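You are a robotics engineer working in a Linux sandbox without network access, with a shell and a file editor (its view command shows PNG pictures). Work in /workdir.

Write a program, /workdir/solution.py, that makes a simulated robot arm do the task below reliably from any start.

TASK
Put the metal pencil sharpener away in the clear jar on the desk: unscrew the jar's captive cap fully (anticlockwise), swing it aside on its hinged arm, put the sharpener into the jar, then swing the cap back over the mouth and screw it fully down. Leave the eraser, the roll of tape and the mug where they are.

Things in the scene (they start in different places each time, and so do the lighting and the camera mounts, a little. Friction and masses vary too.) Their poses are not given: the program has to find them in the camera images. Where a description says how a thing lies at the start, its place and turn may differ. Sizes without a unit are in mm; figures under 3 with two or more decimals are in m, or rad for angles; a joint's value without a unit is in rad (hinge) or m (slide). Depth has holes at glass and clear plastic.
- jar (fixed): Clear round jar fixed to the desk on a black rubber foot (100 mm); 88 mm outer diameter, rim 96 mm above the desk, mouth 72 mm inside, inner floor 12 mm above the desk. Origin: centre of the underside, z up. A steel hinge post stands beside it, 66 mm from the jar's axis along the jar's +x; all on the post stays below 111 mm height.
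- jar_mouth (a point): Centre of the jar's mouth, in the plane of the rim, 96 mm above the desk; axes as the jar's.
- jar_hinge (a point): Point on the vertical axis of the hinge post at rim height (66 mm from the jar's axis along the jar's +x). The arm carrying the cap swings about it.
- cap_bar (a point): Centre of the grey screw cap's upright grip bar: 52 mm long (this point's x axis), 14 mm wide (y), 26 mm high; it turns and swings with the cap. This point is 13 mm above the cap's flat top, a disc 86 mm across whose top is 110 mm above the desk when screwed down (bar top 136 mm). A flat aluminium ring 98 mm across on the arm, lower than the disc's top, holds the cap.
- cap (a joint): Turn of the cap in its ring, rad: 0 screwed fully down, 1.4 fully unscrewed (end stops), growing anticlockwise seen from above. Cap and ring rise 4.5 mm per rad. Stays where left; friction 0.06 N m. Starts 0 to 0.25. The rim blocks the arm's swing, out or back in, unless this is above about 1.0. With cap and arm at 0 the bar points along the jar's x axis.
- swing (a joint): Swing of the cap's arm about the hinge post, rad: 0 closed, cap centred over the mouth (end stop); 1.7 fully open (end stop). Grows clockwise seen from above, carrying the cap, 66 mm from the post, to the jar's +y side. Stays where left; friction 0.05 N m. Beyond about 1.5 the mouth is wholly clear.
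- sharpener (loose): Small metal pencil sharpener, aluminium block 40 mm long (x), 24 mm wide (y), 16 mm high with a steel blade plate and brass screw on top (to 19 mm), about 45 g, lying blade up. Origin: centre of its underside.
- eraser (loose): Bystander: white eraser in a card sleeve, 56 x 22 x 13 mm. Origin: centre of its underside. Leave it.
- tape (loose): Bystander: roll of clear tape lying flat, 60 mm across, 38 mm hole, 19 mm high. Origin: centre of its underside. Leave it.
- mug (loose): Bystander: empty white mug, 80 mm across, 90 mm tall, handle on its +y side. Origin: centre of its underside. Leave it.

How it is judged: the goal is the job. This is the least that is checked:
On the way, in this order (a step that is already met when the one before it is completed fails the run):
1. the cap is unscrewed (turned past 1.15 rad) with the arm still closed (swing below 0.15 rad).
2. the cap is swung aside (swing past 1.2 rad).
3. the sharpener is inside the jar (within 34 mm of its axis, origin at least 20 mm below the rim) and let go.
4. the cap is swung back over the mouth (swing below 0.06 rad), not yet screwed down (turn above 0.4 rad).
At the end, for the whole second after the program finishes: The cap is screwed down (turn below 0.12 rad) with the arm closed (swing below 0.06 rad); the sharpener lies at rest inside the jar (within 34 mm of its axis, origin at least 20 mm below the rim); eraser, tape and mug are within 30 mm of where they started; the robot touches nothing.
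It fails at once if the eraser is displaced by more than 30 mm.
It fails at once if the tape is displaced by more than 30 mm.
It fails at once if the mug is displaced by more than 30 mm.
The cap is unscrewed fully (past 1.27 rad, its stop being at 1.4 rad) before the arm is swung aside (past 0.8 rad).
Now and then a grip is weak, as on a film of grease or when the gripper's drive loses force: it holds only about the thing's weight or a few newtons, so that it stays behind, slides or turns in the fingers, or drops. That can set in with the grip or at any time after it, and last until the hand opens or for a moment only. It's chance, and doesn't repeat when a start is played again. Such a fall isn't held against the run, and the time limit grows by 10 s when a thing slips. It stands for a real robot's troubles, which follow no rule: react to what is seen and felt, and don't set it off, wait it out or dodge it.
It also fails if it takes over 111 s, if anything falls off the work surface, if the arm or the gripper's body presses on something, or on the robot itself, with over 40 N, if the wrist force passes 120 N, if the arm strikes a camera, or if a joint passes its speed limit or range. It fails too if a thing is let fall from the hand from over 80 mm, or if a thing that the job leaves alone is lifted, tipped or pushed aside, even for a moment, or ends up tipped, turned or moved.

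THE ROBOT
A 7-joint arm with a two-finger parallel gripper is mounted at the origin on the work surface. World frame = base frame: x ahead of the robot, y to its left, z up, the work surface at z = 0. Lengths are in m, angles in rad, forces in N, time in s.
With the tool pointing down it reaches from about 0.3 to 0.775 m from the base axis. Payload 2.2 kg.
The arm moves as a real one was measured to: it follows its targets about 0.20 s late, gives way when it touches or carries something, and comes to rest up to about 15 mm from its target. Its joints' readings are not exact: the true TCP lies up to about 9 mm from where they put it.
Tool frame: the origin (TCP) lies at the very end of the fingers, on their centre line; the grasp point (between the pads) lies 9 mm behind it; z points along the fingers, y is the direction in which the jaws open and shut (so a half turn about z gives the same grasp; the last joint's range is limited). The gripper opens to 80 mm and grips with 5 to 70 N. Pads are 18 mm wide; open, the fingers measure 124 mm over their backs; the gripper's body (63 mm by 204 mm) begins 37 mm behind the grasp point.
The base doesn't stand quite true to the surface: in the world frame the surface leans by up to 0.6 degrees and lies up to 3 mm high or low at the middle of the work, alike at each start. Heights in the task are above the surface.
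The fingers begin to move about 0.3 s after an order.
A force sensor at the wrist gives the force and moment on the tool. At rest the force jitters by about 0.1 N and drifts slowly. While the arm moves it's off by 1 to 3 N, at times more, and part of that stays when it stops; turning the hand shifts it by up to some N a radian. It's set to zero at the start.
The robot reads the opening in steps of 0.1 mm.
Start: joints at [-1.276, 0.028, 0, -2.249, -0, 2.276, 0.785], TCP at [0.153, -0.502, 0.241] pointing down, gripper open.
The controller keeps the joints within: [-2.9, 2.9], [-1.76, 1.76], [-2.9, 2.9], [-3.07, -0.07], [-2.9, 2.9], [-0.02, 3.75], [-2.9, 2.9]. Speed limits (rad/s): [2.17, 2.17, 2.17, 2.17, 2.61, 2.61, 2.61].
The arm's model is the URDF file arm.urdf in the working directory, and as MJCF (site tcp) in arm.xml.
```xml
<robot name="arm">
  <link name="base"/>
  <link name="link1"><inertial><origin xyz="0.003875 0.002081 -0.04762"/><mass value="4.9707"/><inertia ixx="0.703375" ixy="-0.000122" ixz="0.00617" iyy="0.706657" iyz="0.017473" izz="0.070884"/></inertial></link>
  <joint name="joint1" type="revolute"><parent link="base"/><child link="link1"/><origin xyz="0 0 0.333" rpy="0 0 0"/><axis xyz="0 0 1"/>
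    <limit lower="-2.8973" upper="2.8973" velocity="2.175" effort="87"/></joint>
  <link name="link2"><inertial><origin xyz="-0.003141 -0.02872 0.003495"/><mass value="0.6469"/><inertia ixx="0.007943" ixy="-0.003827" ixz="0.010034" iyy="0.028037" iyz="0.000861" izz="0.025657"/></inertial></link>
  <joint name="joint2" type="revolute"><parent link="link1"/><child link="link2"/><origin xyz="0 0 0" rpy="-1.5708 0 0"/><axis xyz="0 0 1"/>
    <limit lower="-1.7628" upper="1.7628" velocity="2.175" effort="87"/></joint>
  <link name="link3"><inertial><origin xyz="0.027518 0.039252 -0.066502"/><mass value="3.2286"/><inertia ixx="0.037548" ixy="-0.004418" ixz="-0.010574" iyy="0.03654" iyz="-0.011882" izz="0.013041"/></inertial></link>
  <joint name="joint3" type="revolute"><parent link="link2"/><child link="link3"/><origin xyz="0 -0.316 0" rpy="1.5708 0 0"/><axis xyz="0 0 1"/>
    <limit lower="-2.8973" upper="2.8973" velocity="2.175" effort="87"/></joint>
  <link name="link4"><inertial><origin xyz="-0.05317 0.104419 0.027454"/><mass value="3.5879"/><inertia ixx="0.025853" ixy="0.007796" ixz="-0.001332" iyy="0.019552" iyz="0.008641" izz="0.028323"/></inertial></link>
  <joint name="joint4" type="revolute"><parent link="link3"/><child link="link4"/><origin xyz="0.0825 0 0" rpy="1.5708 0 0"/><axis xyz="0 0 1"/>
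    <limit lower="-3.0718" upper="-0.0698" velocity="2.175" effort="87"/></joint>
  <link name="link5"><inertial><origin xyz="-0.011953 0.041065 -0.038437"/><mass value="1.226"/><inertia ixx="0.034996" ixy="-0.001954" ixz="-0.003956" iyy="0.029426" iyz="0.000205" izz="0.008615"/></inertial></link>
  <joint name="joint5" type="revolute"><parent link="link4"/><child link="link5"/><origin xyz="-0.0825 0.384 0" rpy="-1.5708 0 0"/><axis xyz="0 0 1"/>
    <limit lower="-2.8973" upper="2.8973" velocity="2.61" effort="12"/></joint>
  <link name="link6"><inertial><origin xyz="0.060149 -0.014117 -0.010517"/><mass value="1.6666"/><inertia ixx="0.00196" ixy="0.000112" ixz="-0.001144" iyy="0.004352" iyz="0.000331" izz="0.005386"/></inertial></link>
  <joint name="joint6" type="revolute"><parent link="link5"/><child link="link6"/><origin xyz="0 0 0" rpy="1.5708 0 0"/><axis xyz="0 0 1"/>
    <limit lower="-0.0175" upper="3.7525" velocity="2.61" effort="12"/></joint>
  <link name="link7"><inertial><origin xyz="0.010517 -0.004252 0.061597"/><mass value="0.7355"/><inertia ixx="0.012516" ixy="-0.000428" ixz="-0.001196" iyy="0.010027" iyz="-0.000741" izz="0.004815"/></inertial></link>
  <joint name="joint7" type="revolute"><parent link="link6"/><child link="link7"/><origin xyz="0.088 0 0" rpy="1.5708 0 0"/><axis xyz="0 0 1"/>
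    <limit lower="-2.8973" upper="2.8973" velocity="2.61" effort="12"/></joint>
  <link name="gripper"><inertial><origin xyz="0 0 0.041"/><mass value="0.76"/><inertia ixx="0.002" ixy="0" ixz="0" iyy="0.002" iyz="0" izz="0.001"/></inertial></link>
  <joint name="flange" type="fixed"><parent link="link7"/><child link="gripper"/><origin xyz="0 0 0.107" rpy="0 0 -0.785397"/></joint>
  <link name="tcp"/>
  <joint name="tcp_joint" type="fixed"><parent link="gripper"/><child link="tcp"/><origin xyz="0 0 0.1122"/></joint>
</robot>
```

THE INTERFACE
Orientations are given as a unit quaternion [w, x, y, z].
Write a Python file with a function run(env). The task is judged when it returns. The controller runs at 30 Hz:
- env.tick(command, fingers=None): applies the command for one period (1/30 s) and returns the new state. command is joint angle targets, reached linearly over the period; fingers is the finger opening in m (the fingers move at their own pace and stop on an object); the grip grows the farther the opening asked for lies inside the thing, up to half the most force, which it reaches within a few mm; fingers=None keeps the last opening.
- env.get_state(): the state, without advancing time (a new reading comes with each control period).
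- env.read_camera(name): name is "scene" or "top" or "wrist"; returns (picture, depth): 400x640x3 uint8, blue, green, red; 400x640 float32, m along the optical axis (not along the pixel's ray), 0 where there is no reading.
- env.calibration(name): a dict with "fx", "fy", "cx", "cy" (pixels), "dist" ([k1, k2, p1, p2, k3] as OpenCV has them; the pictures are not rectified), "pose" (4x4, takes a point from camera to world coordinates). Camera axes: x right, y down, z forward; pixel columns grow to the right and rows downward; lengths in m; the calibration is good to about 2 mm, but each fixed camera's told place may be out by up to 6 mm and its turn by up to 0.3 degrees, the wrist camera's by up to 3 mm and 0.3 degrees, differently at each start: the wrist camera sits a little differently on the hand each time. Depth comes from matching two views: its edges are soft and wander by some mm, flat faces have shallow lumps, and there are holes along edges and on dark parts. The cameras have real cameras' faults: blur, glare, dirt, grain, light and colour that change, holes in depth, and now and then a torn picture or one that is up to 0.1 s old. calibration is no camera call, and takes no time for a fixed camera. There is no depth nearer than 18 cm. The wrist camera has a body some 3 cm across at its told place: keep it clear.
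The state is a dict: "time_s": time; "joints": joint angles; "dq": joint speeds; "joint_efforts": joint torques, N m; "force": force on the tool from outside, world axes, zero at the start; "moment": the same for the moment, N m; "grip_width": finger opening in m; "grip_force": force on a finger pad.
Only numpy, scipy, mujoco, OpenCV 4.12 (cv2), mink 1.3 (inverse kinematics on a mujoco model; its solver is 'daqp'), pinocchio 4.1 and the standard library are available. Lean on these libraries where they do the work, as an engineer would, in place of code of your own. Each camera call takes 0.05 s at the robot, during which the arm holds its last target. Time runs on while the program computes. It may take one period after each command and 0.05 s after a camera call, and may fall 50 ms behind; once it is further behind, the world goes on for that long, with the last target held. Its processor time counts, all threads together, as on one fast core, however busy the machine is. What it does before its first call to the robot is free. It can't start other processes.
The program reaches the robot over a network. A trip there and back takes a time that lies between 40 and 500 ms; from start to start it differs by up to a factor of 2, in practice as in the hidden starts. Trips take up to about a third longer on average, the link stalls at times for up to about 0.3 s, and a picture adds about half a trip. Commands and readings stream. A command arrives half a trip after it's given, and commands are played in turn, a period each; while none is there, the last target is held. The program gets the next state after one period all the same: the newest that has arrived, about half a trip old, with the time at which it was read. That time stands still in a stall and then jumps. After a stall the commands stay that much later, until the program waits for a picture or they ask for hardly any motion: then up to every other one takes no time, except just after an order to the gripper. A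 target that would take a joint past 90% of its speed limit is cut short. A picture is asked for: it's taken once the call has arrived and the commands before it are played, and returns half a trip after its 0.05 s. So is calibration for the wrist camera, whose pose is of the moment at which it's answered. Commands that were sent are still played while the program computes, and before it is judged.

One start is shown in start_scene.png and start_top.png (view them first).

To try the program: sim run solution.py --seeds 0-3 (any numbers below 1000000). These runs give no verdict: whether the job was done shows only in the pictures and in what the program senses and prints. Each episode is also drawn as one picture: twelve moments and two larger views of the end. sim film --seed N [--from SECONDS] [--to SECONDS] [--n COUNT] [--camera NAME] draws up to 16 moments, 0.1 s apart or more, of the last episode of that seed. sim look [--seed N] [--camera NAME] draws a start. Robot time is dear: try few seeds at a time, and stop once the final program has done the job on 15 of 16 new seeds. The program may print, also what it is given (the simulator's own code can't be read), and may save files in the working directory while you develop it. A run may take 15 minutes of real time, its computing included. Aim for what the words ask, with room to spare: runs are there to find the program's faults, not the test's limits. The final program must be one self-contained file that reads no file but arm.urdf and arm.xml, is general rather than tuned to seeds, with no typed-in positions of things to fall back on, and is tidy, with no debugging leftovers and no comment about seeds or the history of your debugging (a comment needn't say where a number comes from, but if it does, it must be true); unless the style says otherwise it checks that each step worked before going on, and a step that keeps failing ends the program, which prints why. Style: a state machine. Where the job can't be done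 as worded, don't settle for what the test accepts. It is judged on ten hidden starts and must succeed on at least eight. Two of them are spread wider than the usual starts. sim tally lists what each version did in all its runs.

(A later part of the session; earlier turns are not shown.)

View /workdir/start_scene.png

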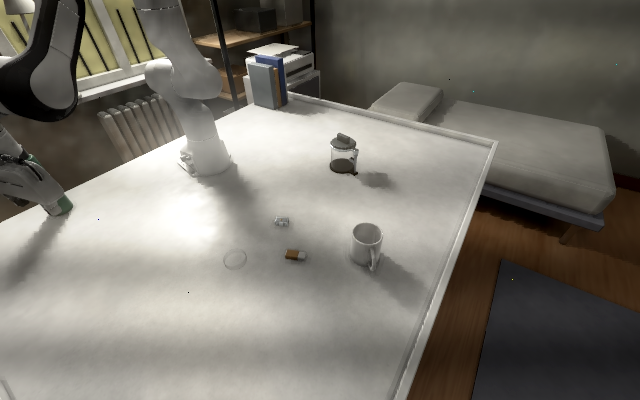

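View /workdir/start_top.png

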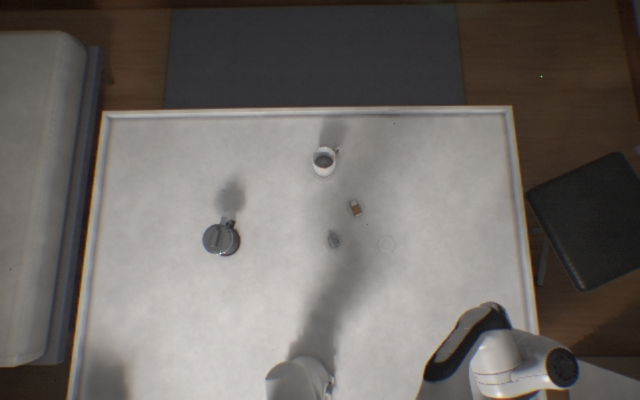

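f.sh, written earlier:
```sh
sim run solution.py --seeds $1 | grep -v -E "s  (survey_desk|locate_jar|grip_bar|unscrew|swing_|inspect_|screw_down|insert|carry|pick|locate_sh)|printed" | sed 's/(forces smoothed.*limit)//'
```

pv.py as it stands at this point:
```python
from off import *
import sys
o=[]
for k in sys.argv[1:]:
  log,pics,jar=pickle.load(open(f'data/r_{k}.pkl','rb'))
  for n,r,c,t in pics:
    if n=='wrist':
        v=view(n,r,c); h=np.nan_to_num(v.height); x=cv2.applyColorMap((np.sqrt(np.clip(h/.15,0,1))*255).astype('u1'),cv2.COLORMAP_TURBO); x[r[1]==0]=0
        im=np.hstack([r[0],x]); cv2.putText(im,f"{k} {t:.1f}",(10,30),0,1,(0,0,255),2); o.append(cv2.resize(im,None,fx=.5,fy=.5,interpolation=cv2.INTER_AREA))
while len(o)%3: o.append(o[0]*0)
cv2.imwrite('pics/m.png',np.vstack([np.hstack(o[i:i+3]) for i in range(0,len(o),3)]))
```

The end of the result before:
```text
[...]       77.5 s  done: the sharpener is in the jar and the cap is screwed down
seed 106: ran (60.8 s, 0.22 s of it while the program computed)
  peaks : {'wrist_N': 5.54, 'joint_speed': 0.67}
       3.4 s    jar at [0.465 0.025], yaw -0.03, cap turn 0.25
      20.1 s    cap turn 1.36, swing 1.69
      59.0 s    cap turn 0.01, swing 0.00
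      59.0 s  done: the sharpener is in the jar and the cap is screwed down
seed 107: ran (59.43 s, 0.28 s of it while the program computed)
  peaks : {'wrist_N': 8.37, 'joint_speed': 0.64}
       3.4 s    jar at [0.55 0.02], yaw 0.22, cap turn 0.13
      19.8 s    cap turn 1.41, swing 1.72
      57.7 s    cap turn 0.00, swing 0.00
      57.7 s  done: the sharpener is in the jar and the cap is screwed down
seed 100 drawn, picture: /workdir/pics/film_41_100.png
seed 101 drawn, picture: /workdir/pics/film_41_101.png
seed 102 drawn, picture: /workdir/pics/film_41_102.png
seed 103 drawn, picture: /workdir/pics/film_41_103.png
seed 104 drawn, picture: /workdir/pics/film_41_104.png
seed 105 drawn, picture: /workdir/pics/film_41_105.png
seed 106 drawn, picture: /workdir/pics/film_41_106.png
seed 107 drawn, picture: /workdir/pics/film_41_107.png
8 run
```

```bash
cd /workdir; cat > chk.py <<'E'
import subprocess,sys,cv2,numpy as np
o=[]
for s in range(int(sys.argv[1]),int(sys.argv[2])+1):
    out=subprocess.run(f"sim film --seed {s} --from 0 --n 2 --camera top",shell=True,capture_output=True,text=True).stdout
    im=cv2.imread(out.split()[-1]); H,W=im.shape[:2]
    if s==int(sys.argv[1]): print(out,im.shape)
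    w=W//2 if H/(W/2)>.7 else W//3
    a,b=im[:,:w],im[:,w:2*w]; c=lambda x:cv2.resize(x[int(H*.27):int(H*.76),int(w*.3):int(w*.76)],(310,248),interpolation=cv2.INTER_CUBIC)
    a,b=c(a),c(b); d=np.clip(128+3*(a.astype(int)-b),0,255).astype('u1'); cv2.putText(a,str(s),(5,20),0,.7,(0,0,255),2); o.append(np.hstack([a,b,d]))
cv2.imwrite('pics/m.png',np.vstack([np.hstack(o[i:i+2]) for i in range(0,len(o),2)]))
E
python chk.py 100 107
```

View /workdir/pics/m.png

View /workdir/pics/film_41_105.png

```text
picture: /workdir/pics/part_2_100.png
 (450, 1200, 3)
```

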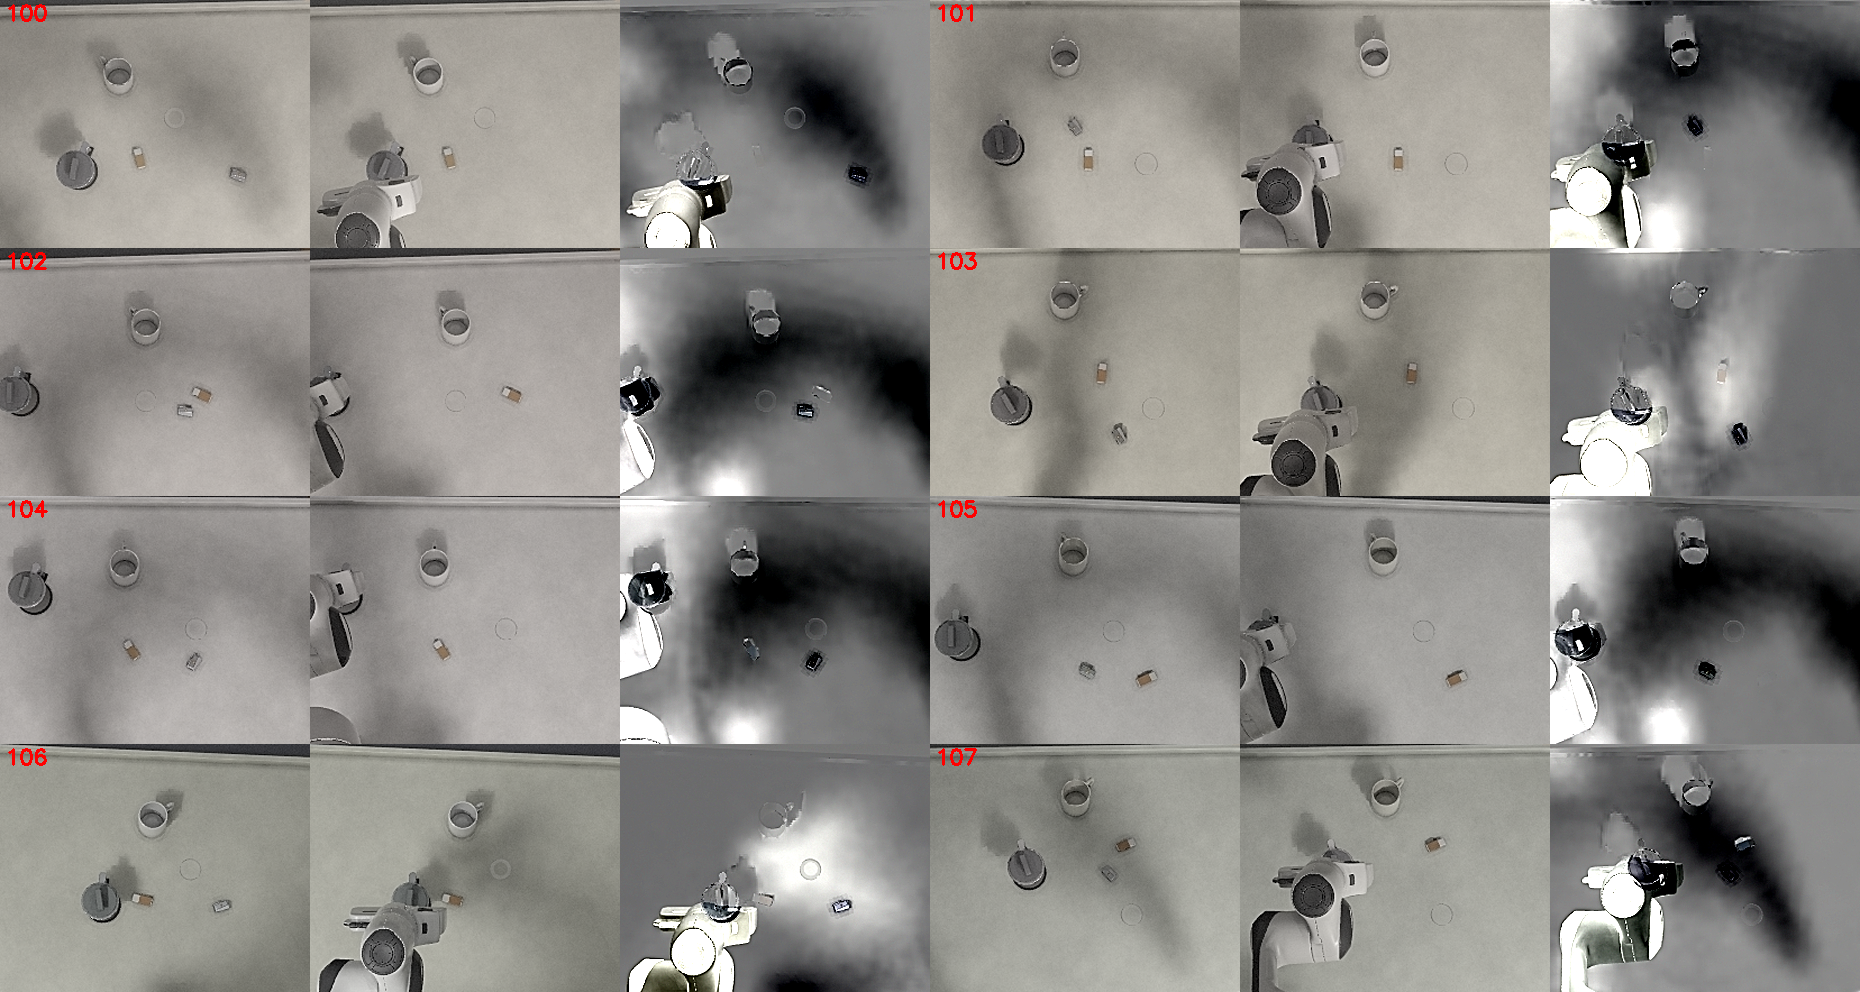

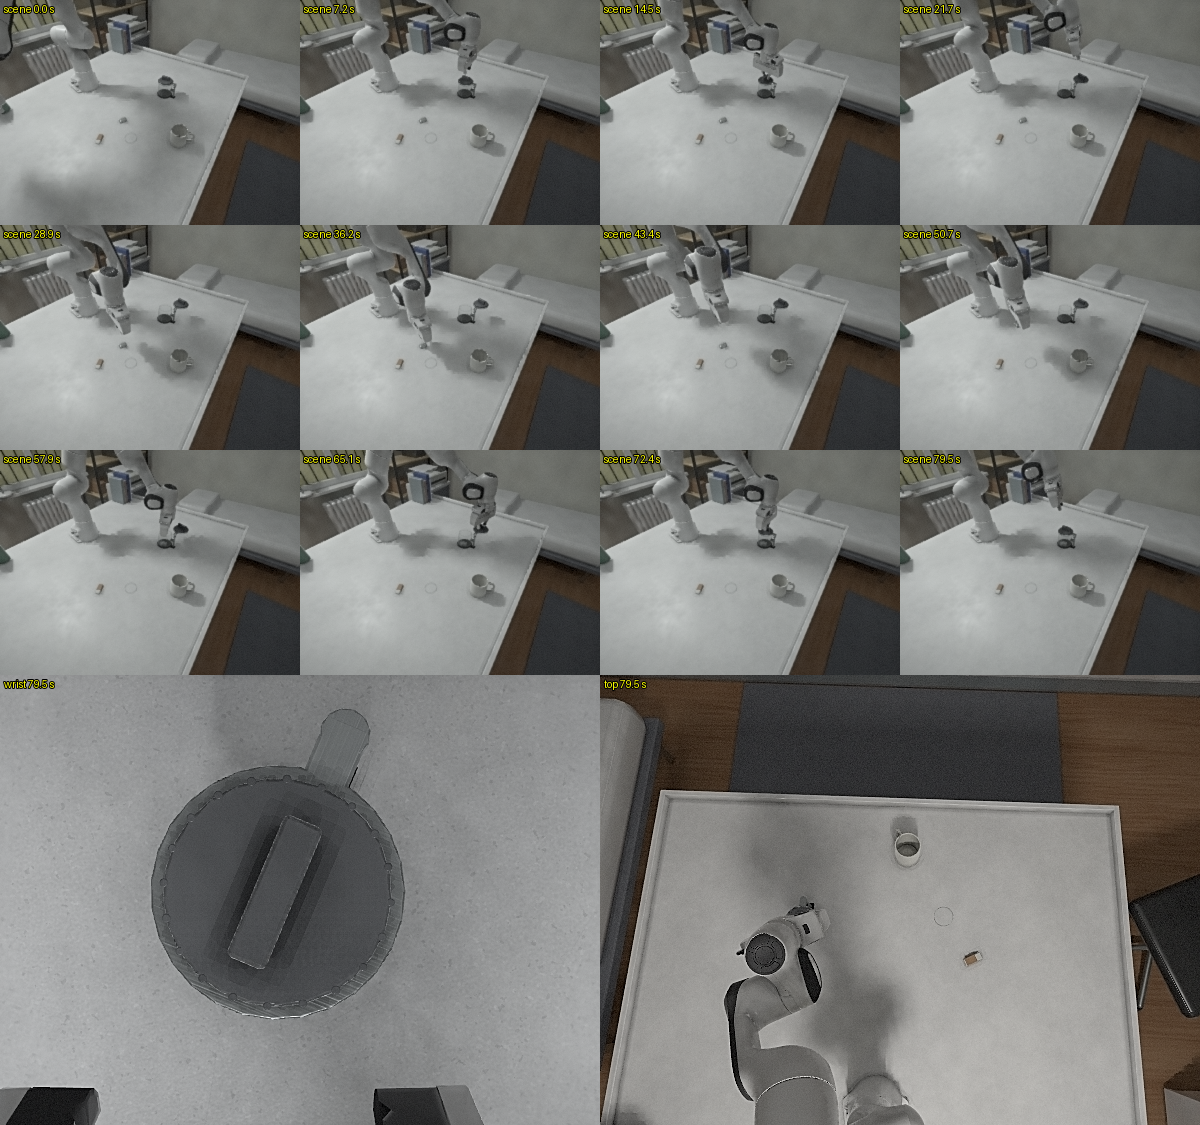

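```bash
cd /workdir; cat > er.py <<'E'
import glob,cv2,numpy as np,sys,re
for s in range(int(sys.argv[1]),int(sys.argv[2])+1):
    im=cv2.imread(sorted(glob.glob(f'pics/part_*_{s}.png'),key=lambda f:int(f.split('_')[1]))[0]).astype(float); r=[]
    for x in (im[:,:600],im[:,600:]):
        x=x[140:330,200:450]; c=(x[...,2]-x[...,0])/(x[...,2]+x[...,0]+1); c=np.clip(c-np.median(c)-.1,0,.1)*(x.sum(2)>150)
        n,l,st,ce=cv2.connectedComponentsWithStats((c>0).astype('u1')); k=l==1+st[1:,4].argmax(); m=cv2.moments(c*k); r.append([m['m10']/m['m00'],m['m01']/m['m00']])
    print(s,'eraser shift px',np.round(np.diff(r,axis=0)[0],2))
E
python er.py 100 107; sim film --seed 102 --from 27 --to 36 --n 12 --camera wrist
```

```text
100 eraser shift px [ 0.01 -0.03]
101 eraser shift px [ 0.   -0.01]
102 eraser shift px [ 0.11 -0.1 ]
103 eraser shift px [ 0.1  -0.04]
104 eraser shift px [0.16 0.02]
105 eraser shift px [0.   0.02]
106 eraser shift px [0.04 0.16]
107 eraser shift px [0.06 0.09]
picture: /workdir/pics/part_10_102.png
```

View /workdir/pics/part_10_102.png

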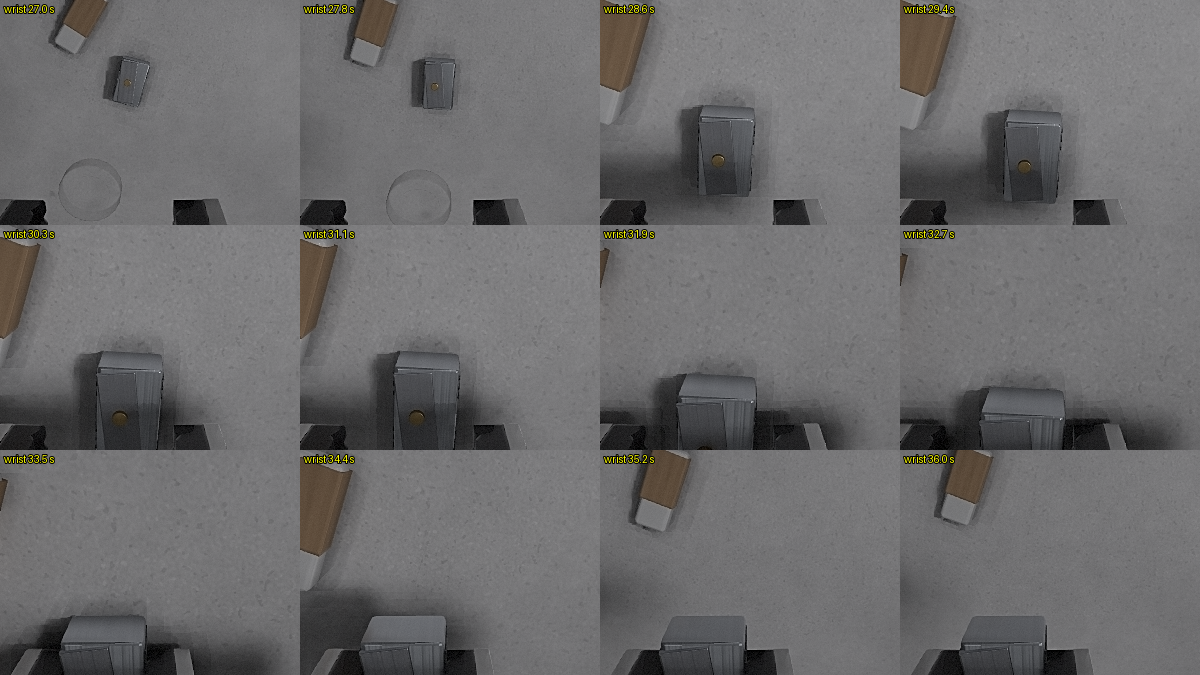

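```bash
cd /workdir; sh f.sh 108-115 | grep -v drawn; python chk.py 108 115; python er.py 108 115; python -c "
import glob,cv2,numpy as np
o=[cv2.resize(cv2.imread(glob.glob(f'pics/film_*_{s}.png')[0])[675:,:600],(300,225),interpolation=cv2.INTER_AREA) for s in range(100,116)]
cv2.imwrite('pics/m2.png',np.vstack([np.hstack(o[i:i+4]) for i in range(0,16,4)]))"; sim tally
```

View /workdir/pics/m.png

View /workdir/pics/m2.png

```text
seed 108: ran (62.8 s, 0.33 s of it while the program computed)
  peaks : {'wrist_N': 4.66, 'joint_speed': 0.7}
       4.2 s    jar at [0.495 0.209], yaw -0.13, cap turn 0.08
      20.9 s    cap turn 1.41, swing 1.72
      61.0 s    cap turn 0.01, swing 0.00
      61.0 s  done: the sharpener is in the jar and the cap is screwed down
seed 109: ran (60.02 s, 0.39 s of it while the program computed)
  peaks : {'wrist_N': 7.1, 'joint_speed': 0.68}
       4.1 s    jar at [0.453 0.162], yaw -0.15, cap turn 0.16
      20.4 s    cap turn 1.42, swing 1.70
      58.3 s    cap turn 0.00, swing 0.00
      58.3 s  done: the sharpener is in the jar and the cap is screwed down
seed 110: ran (61.43 s, 0.25 s of it while the program computed)
  peaks : {'wrist_N': 4.55, 'joint_speed': 0.68}
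       3.4 s    jar at [0.505 0.049], yaw 0.02, cap turn 0.08
      19.8 s    cap turn 1.37, swing 1.70
      59.7 s    cap turn -0.00, swing -0.00
      59.7 s  done: the sharpener is in the jar and the cap is screwed down
seed 111: ran (61.1 s, 0.31 s of it while the program computed)
  peaks : {'wrist_N': 4.94, 'joint_speed': 0.69}
       4.0 s    jar at [0.491 0.161], yaw 0.15, cap turn 0.20
      20.5 s    cap turn 1.39, swing 1.71
      59.3 s    cap turn 0.01, swing 0.00
      59.3 s  done: the sharpener is in the jar and the cap is screwed down
seed 112: ran (60.13 s, 0.23 s of it while the program computed)
  peaks : {'wrist_N': 6.37, 'joint_speed': 0.71}
       3.8 s    jar at [0.544 0.176], yaw -0.42, cap turn 0.03
      20.5 s    cap turn 1.44, swing 1.73
      58.4 s    cap turn 0.01, swing 0.00
      58.4 s  done: the sharpener is in the jar and the cap is screwed down
seed 113: ran (59.65 s, 0.39 s of it while the program computed)
  peaks : {'wrist_N': 6.28, 'joint_speed': 0.65}
       3.8 s    jar at [0.575 0.095], yaw 0.11, cap turn 0.13
      20.3 s    cap turn 1.38, swing 1.72
      57.9 s    cap turn 0.02, swing 0.01
      57.9 s  done: the sharpener is in the jar and the cap is screwed down
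seed 114: ran (63.26 s, 0.21 s of it while the program computed)
  peaks : {'wrist_N': 4.74, 'joint_speed': 0.66}
       4.0 s    jar at [0.61  0.181], yaw 0.19, cap turn 0.16
      20.7 s    cap turn 1.41, swing 1.72
      61.4 s    cap turn -0.03, swing -0.00
      61.4 s  done: the sharpener is in the jar and the cap is screwed down
seed 115: ran (62.69 s, 0.33 s of it while the program computed)
  peaks : {'wrist_N': 9.52, 'joint_speed': 0.68}
       4.0 s    jar at [0.478 0.136], yaw 0.30, cap turn 0.02
      21.7 s    cap turn 1.35, swing 1.69
      60.8 s    cap turn -0.02, swing -0.00
      60.8 s  done: the sharpener is in the jar and the cap is screwed down
8 run
picture: /workdir/pics/part_11_108.png
 (450, 1200, 3)
108 eraser shift px [-0.   -0.16]
109 eraser shift px [-0.1  -0.12]
110 eraser shift px [ 0.   -0.08]
111 eraser shift px [0.06 0.  ]
112 eraser shift px [-0.12  0.07]
113 eraser shift px [ 0.02 -0.  ]
114 eraser shift px [-0.01 -0.07]
115 eraser shift px [-0.    0.04]
versions 1-1: 1 runs
version 2, probe1.py: 1 runs, on seeds 0; peak wrist force 1 N, highest fall 0 mm, largest shift of a thing to be left alone 0 mm
version 3, probe0.py: 12 runs, on seeds 1-12; peak wrist force 0 N, highest fall 0 mm, largest shift of a thing to be left alone 0 mm
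version 4, dev.py: 1 runs, on seeds 1; peak wrist force 20 N, highest fall 0 mm, largest shift of a thing to be left alone 0 mm
version 5, dev.py: 1 runs, on seeds 1; peak wrist force 12 N, highest fall 0 mm, largest shift of a thing to be left alone 0 mm
version 6, dev.py: 1 runs, on seeds 1; peak wrist force 4 N, highest fall 37 mm, largest shift of a thing to be left alone 0 mm
version 7, dev.py: 3 runs, on seeds 0,9,11; peak wrist force 6 N, highest fall 32 mm, largest shift of a thing to be left alone 0 mm
version 8, dev.py: 5 runs, on seeds 20-24; peak wrist force 16 N, highest fall 41 mm, largest shift of a thing to be left alone 0 mm
version 9, dev2.py: 1 runs, on seeds 5; peak wrist force 5 N, highest fall 34 mm, largest shift of a thing to be left alone 0 mm
version 10, dev.py: 5 runs, on seeds 23,25-28; peak wrist force 6 N, highest fall 38 mm, largest shift of a thing to be left alone 0 mm
version 11, dev2.py: 1 runs, on seeds 2; peak wrist force 6 N, highest fall 94 mm, largest shift of a thing to be left alone 0 mm
version 12, dev2.py: 1 runs, on seeds 3; peak wrist force 6 N, highest fall 125 mm, largest shift of a thing to be left alone 0 mm
version 13, solution.py as it stands: 16 runs, on seeds 100-115; peak wrist force 10 N, highest fall 42 mm, largest shift of a thing to be left alone 0 mm
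```

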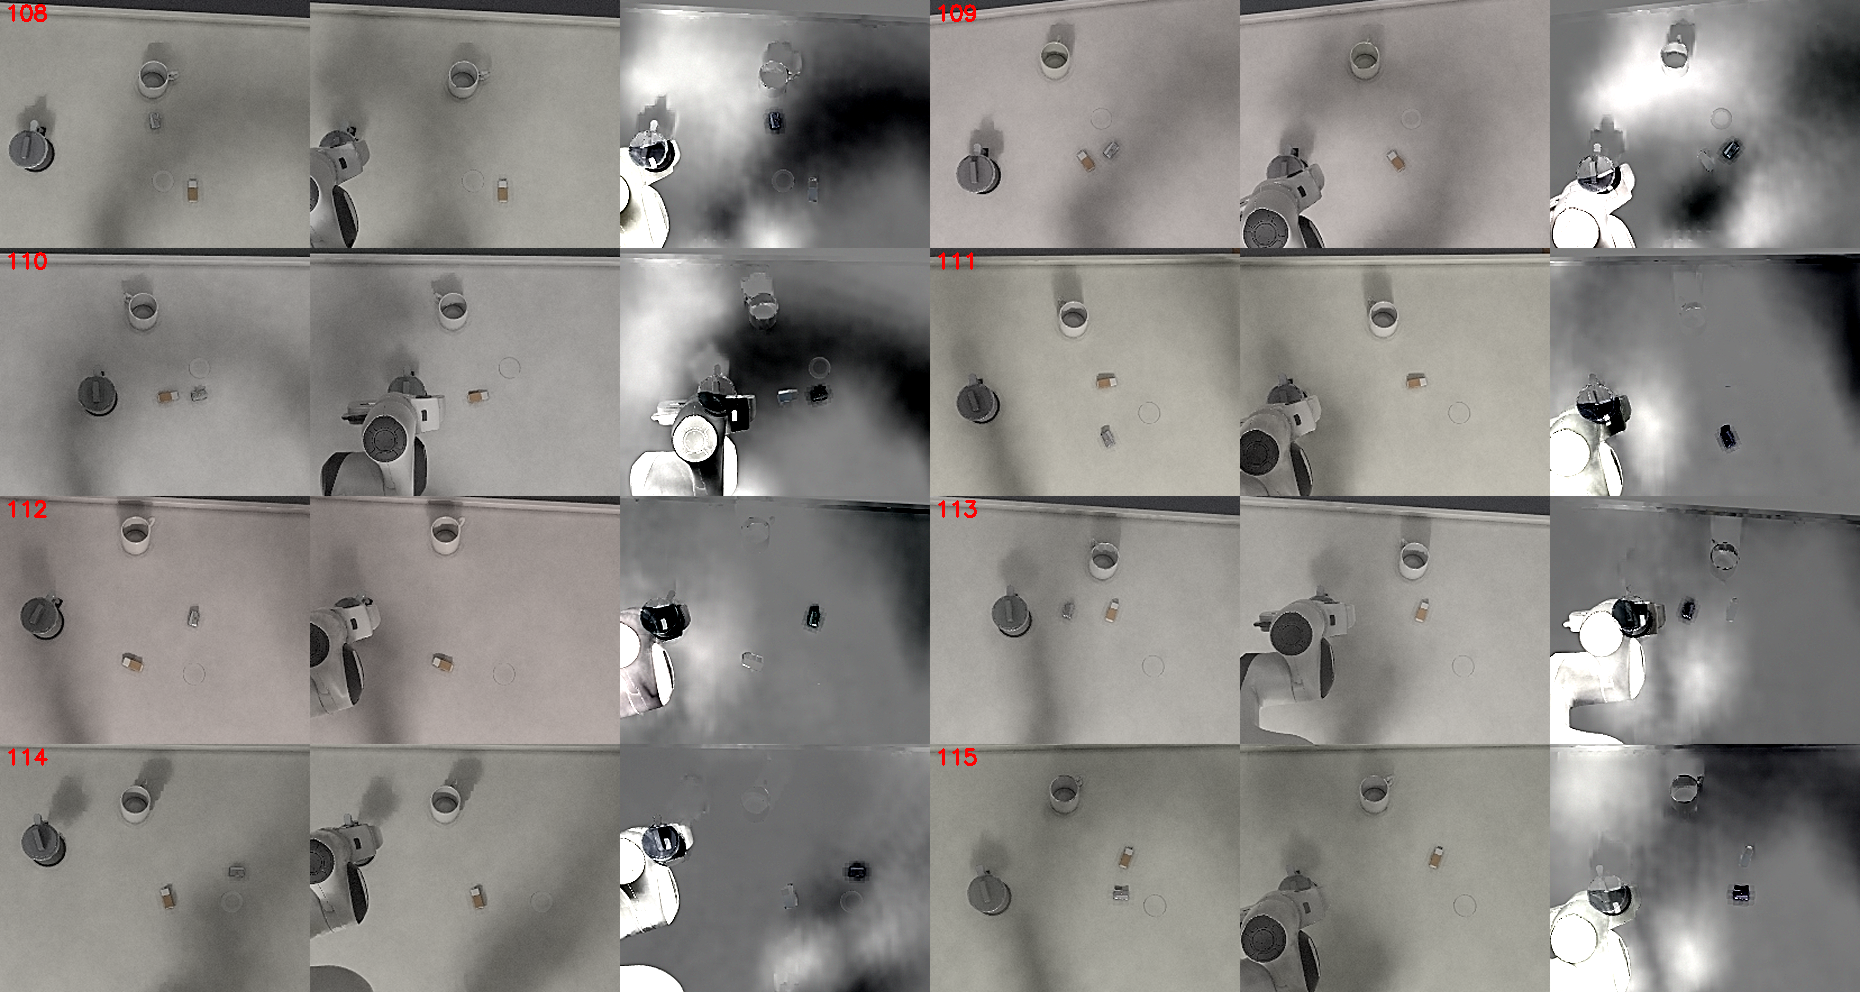

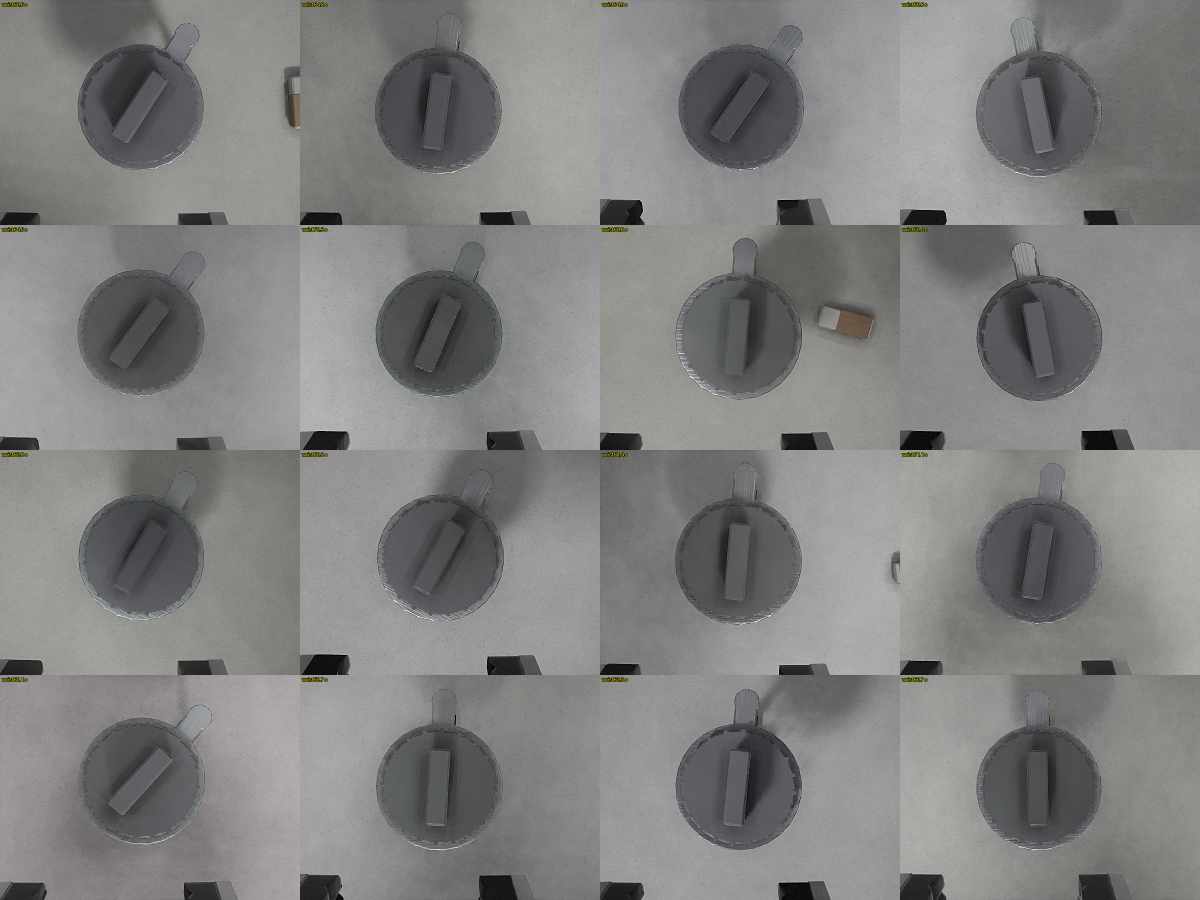

